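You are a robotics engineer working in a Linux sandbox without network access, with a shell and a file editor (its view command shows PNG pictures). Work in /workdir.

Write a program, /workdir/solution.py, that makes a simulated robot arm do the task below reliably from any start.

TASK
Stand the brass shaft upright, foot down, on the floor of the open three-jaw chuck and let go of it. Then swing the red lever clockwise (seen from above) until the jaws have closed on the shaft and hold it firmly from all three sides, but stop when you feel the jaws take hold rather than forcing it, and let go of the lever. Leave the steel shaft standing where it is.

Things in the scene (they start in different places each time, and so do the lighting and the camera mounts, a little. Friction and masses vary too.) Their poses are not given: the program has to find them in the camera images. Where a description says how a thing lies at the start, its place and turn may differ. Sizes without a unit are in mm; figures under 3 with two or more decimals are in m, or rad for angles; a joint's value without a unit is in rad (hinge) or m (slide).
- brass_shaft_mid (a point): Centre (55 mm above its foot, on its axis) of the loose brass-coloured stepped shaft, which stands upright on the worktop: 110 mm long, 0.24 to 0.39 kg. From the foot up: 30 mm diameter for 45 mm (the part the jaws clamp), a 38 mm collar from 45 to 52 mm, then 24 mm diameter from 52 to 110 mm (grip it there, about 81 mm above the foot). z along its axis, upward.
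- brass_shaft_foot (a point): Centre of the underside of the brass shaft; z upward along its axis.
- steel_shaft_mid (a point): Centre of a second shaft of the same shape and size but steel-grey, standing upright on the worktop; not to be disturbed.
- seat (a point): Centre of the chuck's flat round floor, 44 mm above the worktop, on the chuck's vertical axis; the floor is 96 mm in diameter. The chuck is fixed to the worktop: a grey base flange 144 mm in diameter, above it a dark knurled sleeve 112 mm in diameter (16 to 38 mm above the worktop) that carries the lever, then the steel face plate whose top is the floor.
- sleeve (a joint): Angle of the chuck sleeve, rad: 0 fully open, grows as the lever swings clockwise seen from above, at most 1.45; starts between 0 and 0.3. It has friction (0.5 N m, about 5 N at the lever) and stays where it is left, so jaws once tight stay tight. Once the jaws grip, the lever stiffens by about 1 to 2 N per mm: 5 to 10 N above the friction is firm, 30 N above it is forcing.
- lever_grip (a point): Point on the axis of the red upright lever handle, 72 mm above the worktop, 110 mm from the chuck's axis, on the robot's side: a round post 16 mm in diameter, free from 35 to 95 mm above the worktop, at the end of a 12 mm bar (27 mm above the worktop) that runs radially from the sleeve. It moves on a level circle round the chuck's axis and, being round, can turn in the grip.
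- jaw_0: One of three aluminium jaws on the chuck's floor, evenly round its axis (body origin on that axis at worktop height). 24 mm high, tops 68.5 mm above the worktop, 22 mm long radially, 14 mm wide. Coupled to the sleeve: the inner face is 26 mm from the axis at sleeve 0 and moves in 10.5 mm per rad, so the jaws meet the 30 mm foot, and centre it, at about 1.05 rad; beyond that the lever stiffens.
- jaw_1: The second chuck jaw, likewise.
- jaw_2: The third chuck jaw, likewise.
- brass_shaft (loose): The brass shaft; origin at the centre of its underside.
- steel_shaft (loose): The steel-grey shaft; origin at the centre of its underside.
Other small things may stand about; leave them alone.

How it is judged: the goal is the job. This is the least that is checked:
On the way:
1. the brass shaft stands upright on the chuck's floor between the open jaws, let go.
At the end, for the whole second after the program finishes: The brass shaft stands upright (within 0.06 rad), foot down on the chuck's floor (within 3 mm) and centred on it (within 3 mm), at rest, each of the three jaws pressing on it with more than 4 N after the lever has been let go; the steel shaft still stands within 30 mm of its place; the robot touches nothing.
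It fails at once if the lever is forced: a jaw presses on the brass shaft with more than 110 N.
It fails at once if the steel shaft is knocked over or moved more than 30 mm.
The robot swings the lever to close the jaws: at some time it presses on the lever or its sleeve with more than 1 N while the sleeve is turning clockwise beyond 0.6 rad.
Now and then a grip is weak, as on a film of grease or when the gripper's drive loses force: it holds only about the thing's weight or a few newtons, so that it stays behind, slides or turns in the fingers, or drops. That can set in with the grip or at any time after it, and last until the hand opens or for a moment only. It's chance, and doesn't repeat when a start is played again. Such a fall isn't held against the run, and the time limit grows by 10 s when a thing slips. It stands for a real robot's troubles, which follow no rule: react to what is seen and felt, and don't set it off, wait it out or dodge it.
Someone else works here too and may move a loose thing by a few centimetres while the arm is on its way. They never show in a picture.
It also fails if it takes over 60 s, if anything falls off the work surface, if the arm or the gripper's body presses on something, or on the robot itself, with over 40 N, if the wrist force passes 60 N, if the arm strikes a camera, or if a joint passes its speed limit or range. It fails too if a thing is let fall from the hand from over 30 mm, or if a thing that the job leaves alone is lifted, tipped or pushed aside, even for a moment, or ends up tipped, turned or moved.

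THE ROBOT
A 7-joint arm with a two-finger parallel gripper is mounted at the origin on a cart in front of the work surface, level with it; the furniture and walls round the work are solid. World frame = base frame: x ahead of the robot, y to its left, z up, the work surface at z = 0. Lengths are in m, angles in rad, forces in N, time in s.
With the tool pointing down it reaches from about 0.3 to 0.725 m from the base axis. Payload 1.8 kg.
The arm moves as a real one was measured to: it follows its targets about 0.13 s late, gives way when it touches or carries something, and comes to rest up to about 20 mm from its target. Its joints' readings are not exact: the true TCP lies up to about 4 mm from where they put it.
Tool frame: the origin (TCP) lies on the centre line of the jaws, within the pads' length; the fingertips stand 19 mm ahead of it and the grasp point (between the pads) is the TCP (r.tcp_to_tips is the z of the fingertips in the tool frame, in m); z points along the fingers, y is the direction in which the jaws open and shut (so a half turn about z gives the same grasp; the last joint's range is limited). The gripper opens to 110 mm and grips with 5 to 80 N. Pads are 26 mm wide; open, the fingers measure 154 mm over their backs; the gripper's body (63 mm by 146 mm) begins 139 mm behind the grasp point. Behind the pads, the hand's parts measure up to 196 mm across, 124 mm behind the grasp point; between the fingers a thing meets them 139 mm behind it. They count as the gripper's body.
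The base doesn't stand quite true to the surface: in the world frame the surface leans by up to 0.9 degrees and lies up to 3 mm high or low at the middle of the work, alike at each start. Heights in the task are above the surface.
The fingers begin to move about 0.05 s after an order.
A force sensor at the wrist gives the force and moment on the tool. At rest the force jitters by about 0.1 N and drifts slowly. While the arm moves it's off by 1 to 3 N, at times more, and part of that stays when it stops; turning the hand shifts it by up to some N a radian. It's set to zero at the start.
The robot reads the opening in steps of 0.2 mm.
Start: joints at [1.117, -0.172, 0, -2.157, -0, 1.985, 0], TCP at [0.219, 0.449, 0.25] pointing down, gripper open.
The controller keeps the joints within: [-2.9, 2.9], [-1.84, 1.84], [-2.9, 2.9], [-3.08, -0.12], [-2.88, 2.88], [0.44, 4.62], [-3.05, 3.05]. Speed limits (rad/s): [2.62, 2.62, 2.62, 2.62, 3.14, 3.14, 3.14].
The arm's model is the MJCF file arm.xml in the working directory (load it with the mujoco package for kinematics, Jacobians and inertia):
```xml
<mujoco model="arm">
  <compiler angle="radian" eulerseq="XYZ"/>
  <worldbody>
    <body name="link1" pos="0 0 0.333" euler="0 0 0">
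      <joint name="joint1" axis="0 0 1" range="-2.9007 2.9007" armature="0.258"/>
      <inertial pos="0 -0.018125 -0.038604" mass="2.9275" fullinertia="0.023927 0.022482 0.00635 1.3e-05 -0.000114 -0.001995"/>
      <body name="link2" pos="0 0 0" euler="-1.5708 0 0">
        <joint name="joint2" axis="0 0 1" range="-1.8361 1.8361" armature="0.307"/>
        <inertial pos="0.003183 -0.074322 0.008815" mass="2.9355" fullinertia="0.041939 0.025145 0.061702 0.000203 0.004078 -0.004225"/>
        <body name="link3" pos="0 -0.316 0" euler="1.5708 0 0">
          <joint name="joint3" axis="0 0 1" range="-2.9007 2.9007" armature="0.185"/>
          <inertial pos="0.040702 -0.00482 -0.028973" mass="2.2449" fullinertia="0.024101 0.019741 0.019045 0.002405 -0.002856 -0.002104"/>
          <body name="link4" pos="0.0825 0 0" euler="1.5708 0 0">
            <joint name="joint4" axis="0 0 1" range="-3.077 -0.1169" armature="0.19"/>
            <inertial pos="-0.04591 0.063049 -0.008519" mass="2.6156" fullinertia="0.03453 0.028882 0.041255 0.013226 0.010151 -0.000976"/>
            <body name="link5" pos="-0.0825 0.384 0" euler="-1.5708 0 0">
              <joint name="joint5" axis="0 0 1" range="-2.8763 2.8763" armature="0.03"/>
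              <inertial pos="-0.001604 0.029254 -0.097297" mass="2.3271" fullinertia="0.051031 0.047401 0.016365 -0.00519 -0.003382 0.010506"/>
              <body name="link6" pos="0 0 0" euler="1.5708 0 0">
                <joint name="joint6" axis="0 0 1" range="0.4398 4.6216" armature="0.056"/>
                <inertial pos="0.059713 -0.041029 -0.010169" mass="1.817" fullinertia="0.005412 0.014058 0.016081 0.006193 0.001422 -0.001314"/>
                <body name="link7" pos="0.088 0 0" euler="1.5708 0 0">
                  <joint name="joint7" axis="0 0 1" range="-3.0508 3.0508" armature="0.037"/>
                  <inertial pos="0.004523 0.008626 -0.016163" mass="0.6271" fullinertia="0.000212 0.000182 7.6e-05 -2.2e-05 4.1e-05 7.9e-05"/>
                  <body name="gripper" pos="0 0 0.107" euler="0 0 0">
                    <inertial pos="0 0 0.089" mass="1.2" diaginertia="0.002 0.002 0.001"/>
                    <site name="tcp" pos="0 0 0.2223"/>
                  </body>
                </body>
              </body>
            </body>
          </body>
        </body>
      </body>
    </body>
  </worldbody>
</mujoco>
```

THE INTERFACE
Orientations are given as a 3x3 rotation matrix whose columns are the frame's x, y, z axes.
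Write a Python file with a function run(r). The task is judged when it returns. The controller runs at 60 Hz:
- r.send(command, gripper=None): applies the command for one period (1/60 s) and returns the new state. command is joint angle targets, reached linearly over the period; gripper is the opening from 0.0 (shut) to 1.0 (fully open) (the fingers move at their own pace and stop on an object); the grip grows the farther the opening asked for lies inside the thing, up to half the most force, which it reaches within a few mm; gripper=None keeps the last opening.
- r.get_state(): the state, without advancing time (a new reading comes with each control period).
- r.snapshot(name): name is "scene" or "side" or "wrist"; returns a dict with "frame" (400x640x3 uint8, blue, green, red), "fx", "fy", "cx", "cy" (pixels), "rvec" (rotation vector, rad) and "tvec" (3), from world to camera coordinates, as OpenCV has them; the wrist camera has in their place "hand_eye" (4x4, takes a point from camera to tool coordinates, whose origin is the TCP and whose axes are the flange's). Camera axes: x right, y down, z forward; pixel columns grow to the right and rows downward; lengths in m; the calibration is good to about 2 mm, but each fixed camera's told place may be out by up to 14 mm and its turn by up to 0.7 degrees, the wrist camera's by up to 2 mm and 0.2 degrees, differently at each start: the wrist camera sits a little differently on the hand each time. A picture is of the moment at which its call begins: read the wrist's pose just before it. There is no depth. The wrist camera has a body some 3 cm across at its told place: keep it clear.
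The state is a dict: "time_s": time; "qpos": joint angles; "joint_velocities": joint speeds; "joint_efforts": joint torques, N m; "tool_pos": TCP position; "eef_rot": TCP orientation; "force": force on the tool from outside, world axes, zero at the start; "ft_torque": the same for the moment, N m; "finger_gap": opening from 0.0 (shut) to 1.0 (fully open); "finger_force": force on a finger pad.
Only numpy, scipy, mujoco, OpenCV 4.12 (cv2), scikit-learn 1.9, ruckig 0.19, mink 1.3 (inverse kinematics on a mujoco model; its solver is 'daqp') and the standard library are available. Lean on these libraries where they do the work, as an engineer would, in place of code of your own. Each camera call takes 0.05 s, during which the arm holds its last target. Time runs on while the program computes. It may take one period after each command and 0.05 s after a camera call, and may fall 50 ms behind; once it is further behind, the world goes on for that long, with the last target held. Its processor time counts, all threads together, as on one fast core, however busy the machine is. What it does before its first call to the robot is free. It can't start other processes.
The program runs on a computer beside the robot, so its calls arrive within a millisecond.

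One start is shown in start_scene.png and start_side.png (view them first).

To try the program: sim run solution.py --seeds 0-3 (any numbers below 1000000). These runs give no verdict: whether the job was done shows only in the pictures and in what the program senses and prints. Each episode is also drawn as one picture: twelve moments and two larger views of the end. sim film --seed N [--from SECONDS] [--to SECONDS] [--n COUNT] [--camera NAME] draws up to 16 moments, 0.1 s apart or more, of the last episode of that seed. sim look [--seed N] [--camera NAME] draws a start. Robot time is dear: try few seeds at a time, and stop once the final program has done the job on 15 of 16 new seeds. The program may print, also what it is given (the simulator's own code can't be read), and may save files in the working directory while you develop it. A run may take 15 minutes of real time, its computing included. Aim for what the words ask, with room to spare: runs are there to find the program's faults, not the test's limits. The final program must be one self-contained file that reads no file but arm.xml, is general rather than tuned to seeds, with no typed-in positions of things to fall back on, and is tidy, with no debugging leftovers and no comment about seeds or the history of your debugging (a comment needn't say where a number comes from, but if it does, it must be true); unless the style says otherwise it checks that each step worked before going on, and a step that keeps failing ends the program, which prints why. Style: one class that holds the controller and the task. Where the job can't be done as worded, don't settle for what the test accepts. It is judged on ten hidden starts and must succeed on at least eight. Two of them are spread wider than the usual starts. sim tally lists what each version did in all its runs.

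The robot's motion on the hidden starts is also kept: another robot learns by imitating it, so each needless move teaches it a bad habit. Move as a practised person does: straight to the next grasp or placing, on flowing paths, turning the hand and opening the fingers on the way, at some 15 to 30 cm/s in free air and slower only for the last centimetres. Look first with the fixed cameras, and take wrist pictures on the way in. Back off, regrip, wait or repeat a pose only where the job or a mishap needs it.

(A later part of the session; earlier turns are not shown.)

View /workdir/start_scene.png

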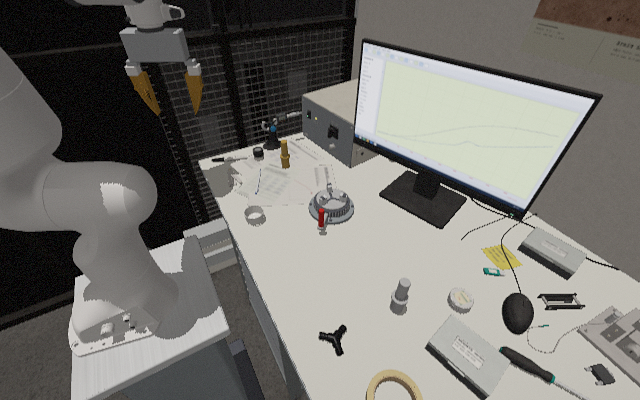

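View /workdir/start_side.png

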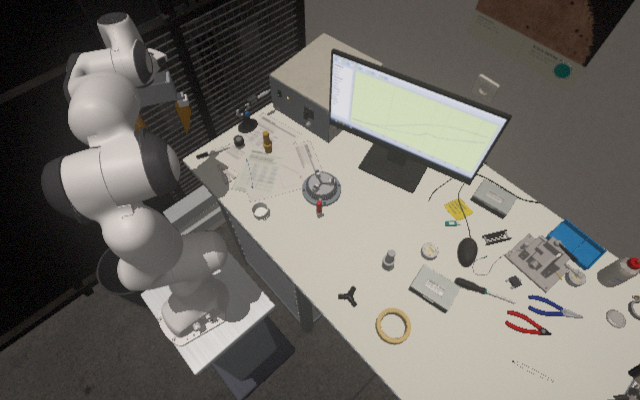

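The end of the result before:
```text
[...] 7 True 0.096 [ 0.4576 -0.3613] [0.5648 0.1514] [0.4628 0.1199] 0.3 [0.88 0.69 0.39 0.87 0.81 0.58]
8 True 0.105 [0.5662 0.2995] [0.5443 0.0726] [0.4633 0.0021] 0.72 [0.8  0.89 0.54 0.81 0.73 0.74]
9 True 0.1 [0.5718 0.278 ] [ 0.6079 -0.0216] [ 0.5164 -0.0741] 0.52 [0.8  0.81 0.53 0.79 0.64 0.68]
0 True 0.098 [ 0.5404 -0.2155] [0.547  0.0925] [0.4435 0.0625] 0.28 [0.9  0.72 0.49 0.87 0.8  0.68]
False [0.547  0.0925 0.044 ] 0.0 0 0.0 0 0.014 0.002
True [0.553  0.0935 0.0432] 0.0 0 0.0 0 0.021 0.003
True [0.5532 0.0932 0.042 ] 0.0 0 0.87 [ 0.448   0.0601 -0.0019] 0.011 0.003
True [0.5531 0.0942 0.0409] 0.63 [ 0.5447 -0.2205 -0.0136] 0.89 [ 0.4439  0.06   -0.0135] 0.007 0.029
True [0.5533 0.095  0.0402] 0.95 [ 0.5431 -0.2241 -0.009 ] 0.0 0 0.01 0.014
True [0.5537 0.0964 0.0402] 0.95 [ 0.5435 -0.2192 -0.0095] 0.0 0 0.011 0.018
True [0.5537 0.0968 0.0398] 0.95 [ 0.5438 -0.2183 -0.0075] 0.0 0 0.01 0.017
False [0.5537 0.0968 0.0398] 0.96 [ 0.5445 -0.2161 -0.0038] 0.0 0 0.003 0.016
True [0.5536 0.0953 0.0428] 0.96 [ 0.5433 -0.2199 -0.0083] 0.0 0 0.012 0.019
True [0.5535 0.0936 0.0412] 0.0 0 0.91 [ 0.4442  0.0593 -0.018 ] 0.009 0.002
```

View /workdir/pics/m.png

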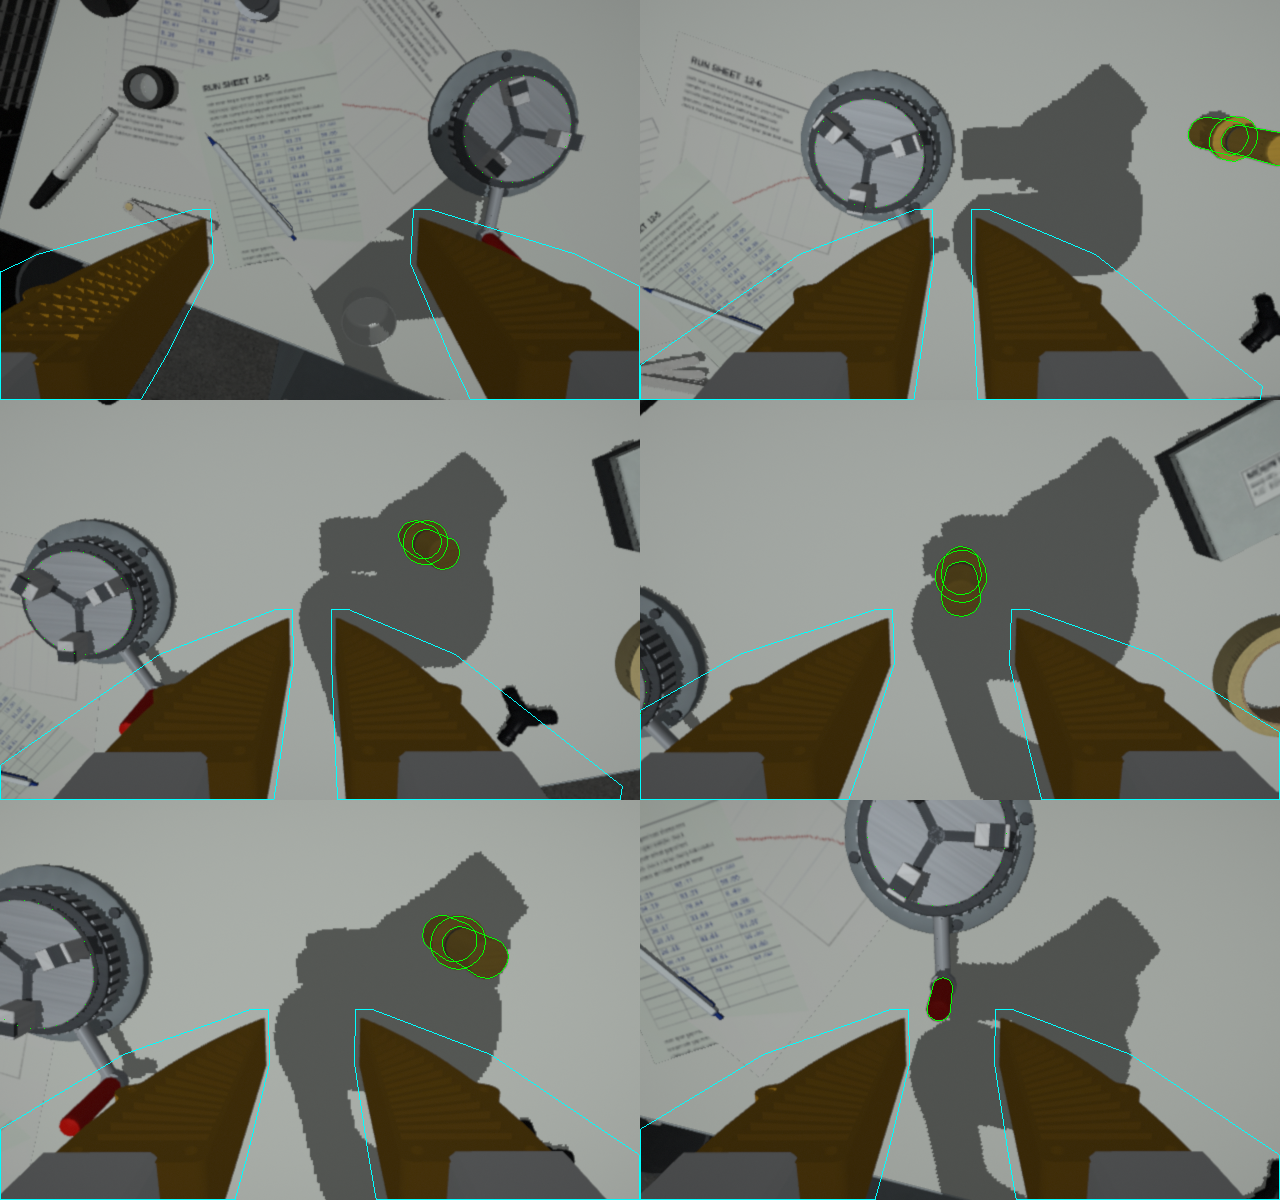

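```bash
cd /workdir; python - <<'E'
s=open('solution.py').read()
def rep(a,b):
    global s
    assert s.count(a)==1,a
    s=s.replace(a,b)
rep('''        spread = np.array([0.01, 0.01, 1e-4 if near is None else 0.002])
        return self.fit(view, part, blob, lambda offset: (foot + offset, UP), spread)''','''        return self.fit(view, part, blob, lambda offset: (foot + np.append(offset, 0.0), UP),
                        np.array([0.01, 0.01]))''')
a=s.index("        pixels = self.project(view, rim)\n"); b=s.index("    def measure_held")
s=s[:a]+'''
        def residuals(circle):
            misfit = np.linalg.norm(rim[:, :2] - circle[:2], axis=1) - circle[2]
            return np.append(misfit, circle[2] - FLOOR_RADIUS) / 0.0004

        result = least_squares(residuals, np.append(seat[:2], FLOOR_RADIUS), loss="cauchy",
                               x_scale=0.001, max_nfev=20)
        if np.sum(abs(result.fun) < 1.5) < 35 or abs(result.x[2] - FLOOR_RADIUS) > 0.002:
            return False
        seat = np.append(result.x[:2], FLOOR_HEIGHT)
        if not self.seat_measured:
            self.lever = self.lever + seat - self.seat    # the fixed cameras err alike for both
        self.seat, self.seat_measured = seat, True
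        return True

'''+s[b:]
rep("        self.integral = np.clip(self.integral","        if not self.yielding:\n            self.integral = np.clip(self.integral")
rep("        self.wrenches = deque","        self.yielding = False             # in contact: leave the arm springy, don't integrate\n        self.wrenches = deque")
rep("        self.held_foot = self.held_axis = None ","        self.seat_measured = False\n        self.friction = LEVER_FRICTION\n        self.held_foot = self.held_axis = None ")
rep("FIRM = 7.0 ","LEVER_FRICTION = 5.0          # assumed until it has been felt\nFIRM = 7.0 ")
rep("self.blobs(view, SHAFT, (110,))","self.blobs(view, SHAFT, (100,))")
rep("((0.021, 0.015, 0.009), (-0.055, 0.020, 0.042), (-0.125, 0.020, 0.055))","((0.020, 0.014, 0.007), (-0.055, 0.018, 0.036), (-0.125, 0.020, 0.050))")
s+='''
    @property
    def lever_yaw(self):
        """The hand's yaw at which its pads face along the lever's path."""
        return self.azimuth(self.seat - self.lever)

    def distance_to(self, point):
        return np.linalg.norm(point[:2] - self.state["tool_pos"][:2])

    def pick_standing(self):
        """Fly to the standing shaft, following it with the wrist camera, and grip its neck."""
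        foot = self.shaft.foot
        yaw = self.lever_yaw
        if self.distance_to(foot) > 0.25:     # keep the shaft from hiding behind a finger
            yaw = min(yaw, max(0.0, self.azimuth(foot - self.goal[:3]) + np.pi / 2))
        self.opening = 0.070
        arrival = self.stroke(np.r_[foot[:2] - self.goal[:2], 0.0], yaw - self.goal[3],
                              -self.goal[4])
        self.climb(foot[2] + 0.160, speed=0.12, end=arrival - 0.1)
        seen = False
        while True:
            self.run_until(min(self.now + 0.22, arrival - 0.4))
            if self.distance_to(foot) < 0.2:
                found = self.find_upright(self.look("wrist"), SHAFT, (100, 130), foot, 0.1)
                seen = found.score > 0.8 and found.seen > 60
                if seen:
                    moved = np.linalg.norm(found.foot - foot) > 0.005
                    foot = found.foot
                    end = self.steer(foot)
                    arrival = max(arrival, end) if moved else arrival
            elif not self.seat_measured and self.distance_to(self.seat) < 0.2:
                self.measure_seat(self.look("wrist"))
            if self.now >= arrival - 0.4:
                break
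        if not seen:
            return "the wrist camera did not find the shaft where expected"

        down = self.climb(foot[2] + NECK_GRIP, speed=0.15)
        clear = self.run_guarded(down - 0.45)
        if clear:
            found = self.find_upright(self.look("wrist"), SHAFT, (100, 130), foot, 0.1)
            if found.score > 0.8 and np.linalg.norm(found.foot - foot) < 0.015:
                foot = found.foot
                clear = self.run_guarded(max(down, self.steer(foot)) - 0.1)
            else:
                clear = False
        if not clear:
            return "the shaft was not between the fingers"
        return self.take_hold(foot, UP)

    def run_guarded(self, time):
        """Follow the strokes, but stop on an unexpected push from below."""
        free = self.wrench(12)[2]
        while self.now < time:
            self.step()
            if self.wrench(2)[2] - free > 9.0:
                self.halt()
                return False
        return True

    def take_hold(self, foot, axis):
        if not self.grip(NECK_WIDTH):
            return "the fingers did not close on the shaft's neck"
        to_tool = self.state["eef_rot"].T
        self.held_foot = to_tool @ (foot - self.state["tool_pos"]) * (1, 0, 1)
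        self.held_axis = to_tool @ axis * (1, 0, 1)
        return None

    def place(self):
        """Carry the shaft over the jaws, lower it until it is felt to stand, and let go."""
        yaw, pitch = self.lever_yaw, 0.0

        def seated_pose():
            return self.seat - self.orientation(yaw, pitch) @ self.held_foot

        lifted = self.climb(seated_pose()[2] - FLOOR_HEIGHT + CARRY_HEIGHT)
        arrival = self.stroke(np.r_[seated_pose()[:2] - self.goal[:2], 0.0], yaw - self.goal[3],
                              start=lifted - 0.65)
        for time in (arrival - 0.75, arrival - 0.45):
            while self.now < time:
                self.step()
                if not self.holds(NECK_WIDTH):
                    return "the shaft slipped out of the fingers"
            view = self.look("wrist")
            self.measure_seat(view)
            self.measure_held(view)
            self.steer(seated_pose())
        if not self.seat_measured:
            raise RuntimeError("the wrist camera cannot make out the chuck")

        near = self.climb(seated_pose()[2] + 0.012, speed=0.15)
        self.stroke(-0.028 * UP, speed=CREEP, start=near - 0.25)
        self.run_guarded(near - 0.5)
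        view = self.look("wrist")
        self.measure_seat(view)
        self.measure_held(view)
        self.steer(seated_pose())
        self.run_guarded(near)
        hanging = self.wrench(30)[2]
        while self.wrench()[2] - hanging < 3.5:
            if self.now > near + 1.3:
                return "no floor"
            self.step()
        self.halt()
        self.release(0.055)
        return None

    def reach_lever(self):
        """Draw the open fingers off the shaft and down round the lever's post."""
        arrival = self.steer(self.lever, yaw=self.lever_yaw - self.goal[3], speed=0.2)
        down = self.climb(POST_GRIP, speed=0.15, end=arrival + 0.2)
        for time in (arrival - 0.6, arrival - 0.3):
            self.run_until(time)
            view = self.look("wrist")
            shaft = self.find_upright(view, SHAFT, (100,), self.seat, 0.06)
            found = self.find_upright(view, LEVER, (130,), self.lever, 0.04)
            if found.score > 0.7:
                self.lever = found.foot
                down = max(down, self.steer(self.lever, yaw=self.lever_yaw - self.goal[3]))
        self.run_guarded(down - 0.05)

    def lever_force(self, unloaded, count=4):
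        """Clockwise force on the lever, from the moment about the chuck's axis."""
        wrench = self.wrench(count) - unloaded
        return (np.cross(self.state["tool_pos"] - self.seat, wrench[:3])[2] + wrench[5]) / LEVER_ARM

    def swing(self):
        unloaded = self.wrench(8)
        if not self.grip(POST_WIDTH):
            return "the fingers did not close on the lever"
        self.halt(pivot=np.array([LEVER_ARM, 0.0, 0.0]))
        self.yielding = True
        scale = TURN_LENGTH / LEVER_ARM
        self.stroke(yaw=-0.5, speed=0.08 * scale)
        end = self.stroke(yaw=-0.85, speed=CREEP * scale)
        angles, forces = [], []
        while self.now < end:
            self.step()
            angles.append(-self.azimuth(self.seat - self.state["tool_pos"]))
            forces.append(self.lever_force(unloaded))
            behind = angles[-1] - np.array(angles)
            free = (behind > 0.12) & (behind < 0.35) & (np.array(angles) > angles[0] + 0.1)
            if free.sum() > 10:
                self.friction = np.median(np.array(forces)[free])
            if forces[-1] > self.friction + FIRM:
                break
        self.halt()
        self.run_until(self.now + 0.25)
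        print(angles[-1] - angles[0], self.friction, self.lever_force(unloaded))
        self.halt(pivot=np.zeros(3))
        self.steer(self.state["tool_pos"])
        self.run_until(self.now + 0.1)
        self.release(0.055)
        self.yielding = False
        self.run_until(self.climb(0.2))

    def run(self):
        self.survey()
        for job in (self.pick_standing, self.place, self.reach_lever, self.swing):
            trouble = job()
            if trouble:
                print(trouble)
                self.run_until(self.now + 1.5)
                return
        view = self.look("wrist")
        self.measure_seat(view)
        self.find_upright(view, LEVER, (130,), self.lever, 0.2)


def run(r):
    ChuckLoader(r).run()
'''
open('solution.py','w').write(s)
E
cat > dev/tail.py <<'E'

# ---- development recorder
import pickle, functools
np.set_printoptions(precision=4,suppress=True,linewidth=170)
class Rec:
    def __init__(s,r): s.r=r; s.log=[]; s.pics=[]; s.c=None
    def get_state(s): return s.r.get_state()
    def send(s,q,g):
        g=HOOK(s,g)
        st=s.r.send(q,g); s.log.append((s.c.arm.data.site_xpos[0].copy(),q,st,g)); return st
    def snapshot(s,n):
        st=s.r.get_state(); p=s.r.snapshot(n); s.pics.append(dict(p,state=st,name=n)); return p
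def HOOK(s,g): return g
def wrap(name,show):
    if not hasattr(ChuckLoader,name): return
    f=getattr(ChuckLoader,name)
    def g(c,*a,**k):
        o=f(c,*a,**k); LINES.append(f'{c.now:6.2f} {name} {show(c,o,a)}'); return o
    setattr(ChuckLoader,name,g)
LINES=[]
sf=lambda o:f"{o.score:.2f} {getattr(o,'foot',0)} {getattr(o,'axis',0)} {getattr(o,'seen',0)}"
wrap('find_upright',lambda c,o,a:('shaft ' if a[1] is SHAFT else 'lever ')+sf(o))
wrap('find_fallen',lambda c,o,a:sf(o))
wrap('measure_seat',lambda c,o,a:f'{o} {c.seat}')
wrap('measure_held',lambda c,o,a:f'{o} {c.held_foot} {c.held_axis}')
wrap('take_hold',lambda c,o,a:f"{o} {c.held_foot} {c.held_axis} ff {c.state['finger_force']:.1f} gap {c.gap:.4f}")
wrap('release',lambda c,o,a:f"tcp {c.state['tool_pos']} foot {c.state['tool_pos']+c.state['eef_rot']@(c.held_foot if c.held_foot is not None else UP*0)}")
def run(r):
    rec=Rec(r); c=rec.c=ChuckLoader(rec)
    try: c.run()
    finally:
        tag=int(abs(rec.pics[0]['tvec'][0])*1e7)%100000
        print('tag',tag); open(f'/workdir/data/{tag}.txt','w').write('\n'.join(LINES)+'\n')
        pickle.dump((rec.log,rec.pics),open(f'/workdir/data/{tag}.pkl','wb'))
E
cat > dev/go.sh <<'E'
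cd /workdir; cat solution.py dev/tail.py $2 > dev/rec.py; sim run dev/rec.py --seeds $1 | tee dev/last.txt
E
cat > dev/pl.py <<'E'
import pickle,sys,cv2,numpy as np
from plot import plot
log,pics=pickle.load(open(f'data/{sys.argv[1]}.pkl','rb'))
if len(sys.argv)>2: log=[l for l in log if float(sys.argv[2])<l[2]['time_s']<float(sys.argv[3])]; pics=[p for p in pics if float(sys.argv[2])<p['state']['time_s']<float(sys.argv[3])]
g=lambda k:np.array([l[2][k] for l in log]); t=g('time_s'); x=np.array([l[0] for l in log])
plot(t,[('z',g('tool_pos')[:,2]),('v',np.gradient(g('tool_pos'),t,axis=0)),('xerr',(x-g('tool_pos'))*1e3),('F',g('force')),('M',g('ft_torque')),('gap,ff',np.c_[g('finger_gap')*110,g('finger_force')]),('cmd-q',np.array([l[1] for l in log])-g('qpos'))],'pics/p.png')
im=[cv2.putText(cv2.resize(p['frame'],(480,300)),f"{p['state']['time_s']:.2f}",(5,20),0,.6,(0,0,255)) for p in pics][-20:]; im+=[im[0]*0]*(-len(im)%4)
cv2.imwrite('pics/m.png',np.vstack([np.hstack(im[i:i+4]) for i in range(0,len(im),4)]))
E
cat > dev/fake.py <<'E'
import sys; sys.path.insert(0,'.')
from solution import *
from plot import plot
class F:
    def __init__(s,fs):
        s.m=mujoco.MjModel.from_xml_path('arm.xml'); s.m.opt.timestep=1/960; s.m.opt.gravity[:]=0; s.m.dof_frictionloss[:]=JOINT_FRICTION*fs; s.m.opt.noslip_iterations=3; s.d=mujoco.MjData(s.m); s.d.qpos=[1.117,-.172,0,-2.157,0,1.985,0]; mujoco.mj_forward(s.m,s.d); s.c=s.d.qpos.copy(); s.buf=deque([s.c]*10,10); s.log=[]
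    def get_state(s): return dict(time_s=s.d.time,qpos=s.d.qpos.copy(),joint_velocities=s.d.qvel.copy(),tool_pos=s.d.site_xpos[0].copy(),eef_rot=s.d.site_xmat[0].reshape(3,3).copy(),force=UP*0,ft_torque=UP*0)
    def send(s,q,g):
        for i in range(16):
            s.buf.append(s.c+(q-s.c)*(i+1)/16); J=np.zeros((6,7)); mujoco.mj_jacSite(s.m,s.d,J[:3],J[3:],0)
            s.d.qfrc_applied=(JOINT_STIFFNESS+J.T@TOOL_STIFFNESS@J)@(s.buf[0]-s.d.qpos)-(JOINT_DAMPING+J.T@TOOL_DAMPING@J)@s.d.qvel+s.d.qfrc_bias; mujoco.mj_step(s.m,s.d)
        s.c=q; s.log.append((s.d.time,*s.d.site_xpos[0],*c.pose_at(s.d.time)[:3])); return s.get_state()
for fs in(.7,1.1,1.6):
    f=F(fs);c=ChuckLoader(f);e=c.stroke((.3,-.65,0),-.9);c.climb(.16,speed=.12,end=e-.1)
    for t in(1,1.5,2,2.3):
        c.run_until(t);c.step(.025);[f.send(f.c,1) for _ in range(3)];c.state=f.get_state()
    c.run_until(e-.35);e=c.climb(.08,speed=.15);c.run_until(e+1);L=np.array(f.log);er=(L[:,4:]-L[:,1:4])*1e3
    print(fs,abs(er).max(0).round(1),er[-60].round(1),abs(er[-50:]).max(0).round(1))
E
python dev/fake.py
```

```text
0.7 [1.5 1.4 3.3] [-1.1  0.4 -0. ] [0.5 0.2 1. ]
1.1 [1.8 2.1 3.8] [-1.2  0.5  0.5] [1.1 0.5 0.8]
1.6 [3.3 3.4 4.7] [-1.2  0.6  1. ] [1.2 0.6 1.3]
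```

```bash
cd /workdir; bash dev/go.sh 0; T=$(grep -o 'tag [0-9]*' dev/last.txt | cut -c5-); cat data/$T.txt; python dev/pl.py $T
```

View /workdir/pics/p.png

View /workdir/pics/m.png

```text
seed 0: ran (11.68 s)
  peaks (forces smoothed over 0.04 s; joint_speed as a share of its limit): {'wrist_N': 10.65, 'joint_speed': 0.31}
  printed:
    the fingers did not close on the lever
    tag 98580
seed 0 drawn, picture: /workdir/pics/film_12_0.png
1 run
  0.05 find_upright shaft 0.90 [ 0.5485 -0.217   0.    ] [0. 0. 1.] 82
  0.05 find_upright lever 0.72 [ 0.4511  0.0643 -0.    ] [0. 0. 1.] 39
  0.10 find_upright shaft 0.87 [ 0.5324 -0.2141  0.    ] [0. 0. 1.] 50
  0.10 find_upright lever 0.80 [ 0.4359  0.0607 -0.    ] [0. 0. 1.] 29
  1.80 measure_seat True [0.554  0.0925 0.044 ]
  2.57 find_upright shaft 0.90 [ 0.5454 -0.2191  0.    ] [0. 0. 1.] 186
  2.87 find_upright shaft 0.91 [ 0.5453 -0.2185  0.    ] [0. 0. 1.] 168
  3.07 find_upright shaft 0.92 [ 0.5453 -0.2179  0.    ] [0. 0. 1.] 168
  3.62 find_upright shaft 0.94 [ 0.5451 -0.2175  0.    ] [0. 0. 1.] 222
  4.18 take_hold None [-0.0016 -0.      0.0809] [ 0.0031  0.     -1.    ] ff 40.0 gap 0.0212
  5.62 measure_seat True [0.554  0.0935 0.044 ]
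  5.62 measure_held True [-0.0023  0.0003  0.0845] [ 0.0068  0.     -1.    ]
  5.92 measure_seat True [0.5537 0.0937 0.044 ]
  5.92 measure_held True [-0.0022  0.0004  0.0848] [ 0.0037 -0.     -1.    ]
  6.32 measure_seat True [0.5532 0.0939 0.044 ]
  6.32 measure_held True [-0.0022  0.0004  0.0864] [-0.0054 -0.     -1.    ]
  7.43 release tcp [0.5557 0.0956 0.125 ] foot [0.554  0.0948 0.0386]
  7.92 find_upright shaft 0.95 [0.5555 0.0954 0.044 ] [0. 0. 1.] 230
  7.92 find_upright lever 0.87 [0.4496 0.0607 0.    ] [0. 0. 1.] 154
  8.22 find_upright shaft 0.97 [0.5553 0.0951 0.044 ] [0. 0. 1.] 183
  8.22 find_upright lever 0.86 [0.4493 0.0603 0.    ] [0. 0. 1.] 133
```

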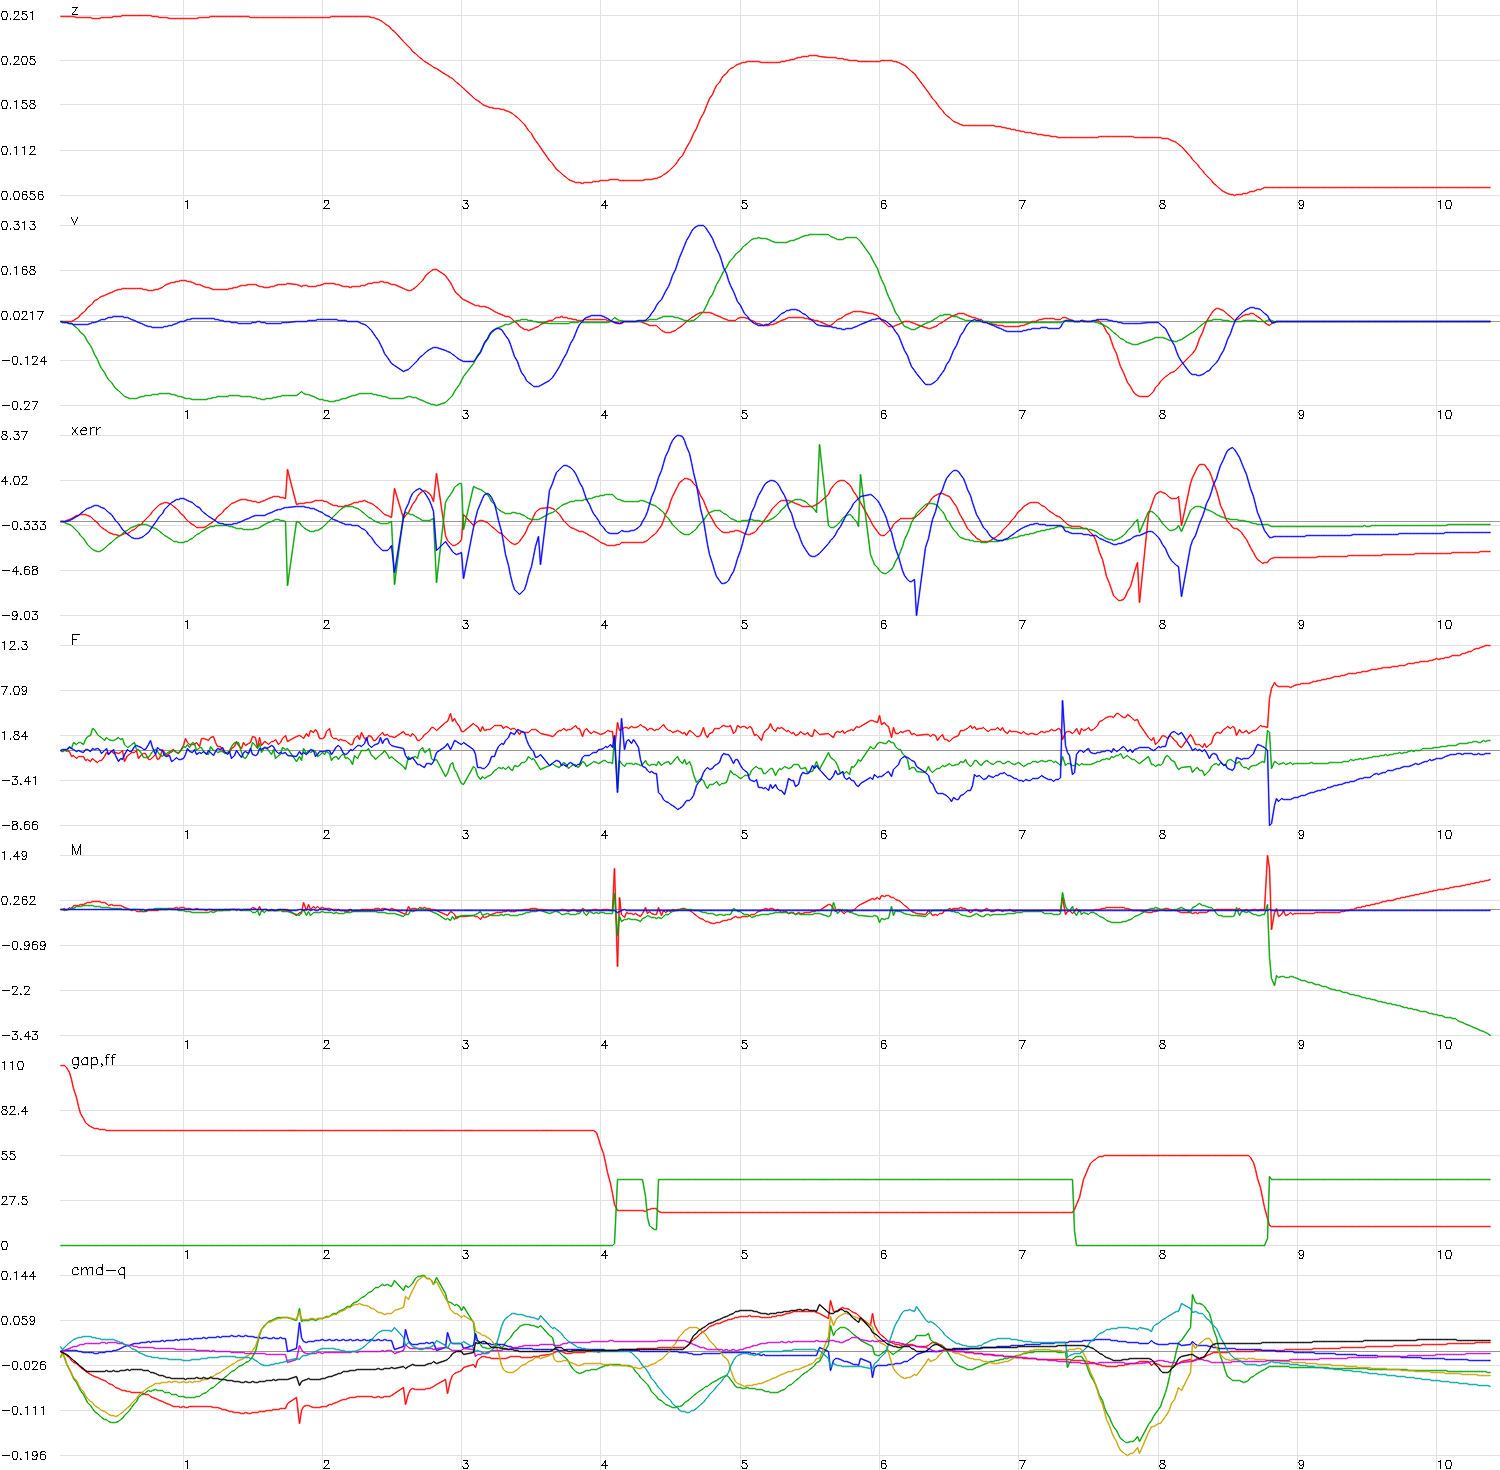

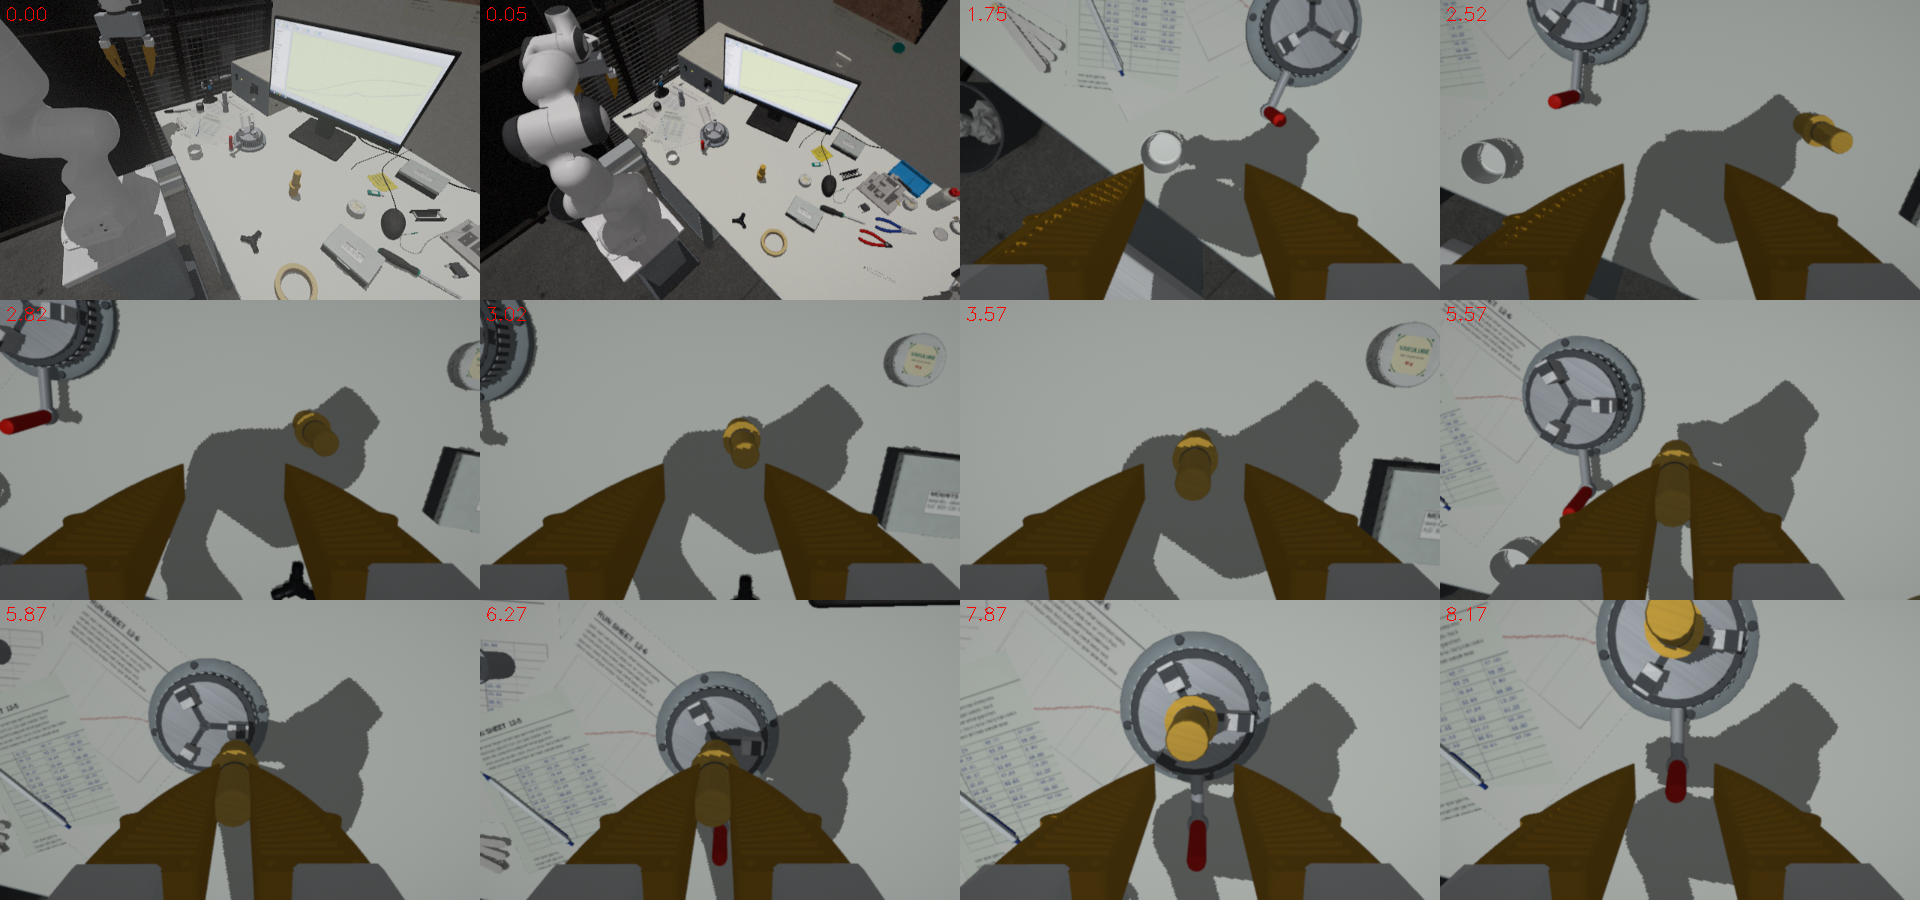

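```bash
cd /workdir; cat > dev/id2.py <<'E'
import sys,pickle; sys.path.insert(0,'.')
from solution import *
np.set_printoptions(precision=3,suppress=True,linewidth=150)
log,_=pickle.load(open(f'data/{sys.argv[1]}.pkl','rb')); log=[l for l in log if l[2]['time_s']<8.7]
g=lambda k:np.array([l[2][k] for l in log]); t=g('time_s');q=g('qpos');v=g('joint_velocities');qc=np.array([l[1] for l in log]);tau=g('joint_efforts')
m=mujoco.MjModel.from_xml_path('arm.xml');d=mujoco.MjData(m)
from scipy.ndimage import gaussian_filter1d as G
T=np.arange(t[0],t[-1],1/60); I=lambda a,T=T,t=t:np.array([np.interp(T,t,c) for c in a.T]).T
qc=qc[np.searchsorted(t,T+1e-4)-1];q,v,tau=I(q),I(v),I(tau);a=np.gradient(v,T,axis=0)
print('vel noise',np.std(v-np.gradient(q,T,axis=0),axis=0))
res=[];Ma=[];K=[];D=[];tb=[]
for i in range(len(T)):
    d.qpos=q[i];d.qvel=v[i];mujoco.mj_forward(m,d);x=np.zeros(7);mujoco.mj_mulM(m,d,x,a[i]);Ma.append(x);res.append(tau[i]-d.qfrc_bias-x);tb.append(tau[i]-d.qfrc_bias)
    J=np.zeros((6,7)); mujoco.mj_jacSite(m,d,J[:3],J[3:],0);K.append(JOINT_STIFFNESS+J.T@TOOL_STIFFNESS@J);D.append(JOINT_DAMPING+J.T@TOOL_DAMPING@J)
res=G(np.array(res),2,axis=0);a=G(a,2,axis=0);free=(T<4)|(T>7.5);tb=np.array(tb)
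for j in range(7):
    k=free&(abs(v[:,j])>.02)
    if k.sum()>5:
        A=np.c_[np.sign(v[k,j]),v[k,j],a[k,j],np.ones(k.sum())];c=np.linalg.lstsq(A,res[k,j])[0];print(j,'fr,visc,arm,bias',c,np.std(A@c-res[k,j]))
for dl in np.arange(0,.07,.008):
    A=np.c_[np.einsum('nij,nj->ni',K,I(qc,T-dl,T)-q).ravel(),-np.einsum('nij,nj->ni',D,v).ravel(),np.tile(np.eye(7),(len(T),1))];c=np.linalg.lstsq(A,tb.ravel())[0];print(round(dl,3),c,np.std(A@c-tb.ravel()))
E
python dev/id2.py 98580
```

```text
vel noise [0.004 0.005 0.003 0.004 0.005 0.006 0.004]
0 fr,visc,arm,bias [ 0.235 -0.023 -0.139 -0.235] 0.10821871877185651
1 fr,visc,arm,bias [ 1.193  0.113  0.034 -1.333] 0.2970121936414623
2 fr,visc,arm,bias [  0.826 -11.207   0.604   0.434] 0.23808086015017824
3 fr,visc,arm,bias [ 0.825 -0.083 -0.006  0.732] 0.1274695661814928
5 fr,visc,arm,bias [ 0.469 -0.112  0.011  0.032] 0.040020768002749174
6 fr,visc,arm,bias [ 0.196  0.018 -0.003 -0.196] 0.011093133706613223
0.0 [ 0.677  0.809  0.246 -0.75   0.284  0.294  0.062  0.038 -0.074] 0.7075688778784539
0.008 [ 0.731  0.839  0.232 -0.639  0.245  0.23   0.048  0.023 -0.072] 0.6699428588939366
0.016 [ 0.776  0.851  0.217 -0.548  0.212  0.179  0.035  0.012 -0.07 ] 0.6478507566111354
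0.024 [ 0.826  0.862  0.201 -0.446  0.175  0.121  0.02  -0.    -0.069] 0.6290079162742762
0.032 [ 0.861  0.848  0.185 -0.376  0.148  0.084  0.006 -0.008 -0.068] 0.6354697366556528
0.04 [ 0.895  0.827  0.169 -0.311  0.122  0.05  -0.008 -0.014 -0.068] 0.6540907480652846
0.048 [ 0.905  0.777  0.156 -0.294  0.111  0.044 -0.018 -0.012 -0.069] 0.7006695781240395
0.056 [ 0.917  0.725  0.144 -0.275  0.1    0.038 -0.029 -0.012 -0.07 ] 0.741272302174101
0.064 [ 0.906  0.651  0.135 -0.303  0.103  0.059 -0.035 -0.004 -0.072] 0.7977248484794335
```

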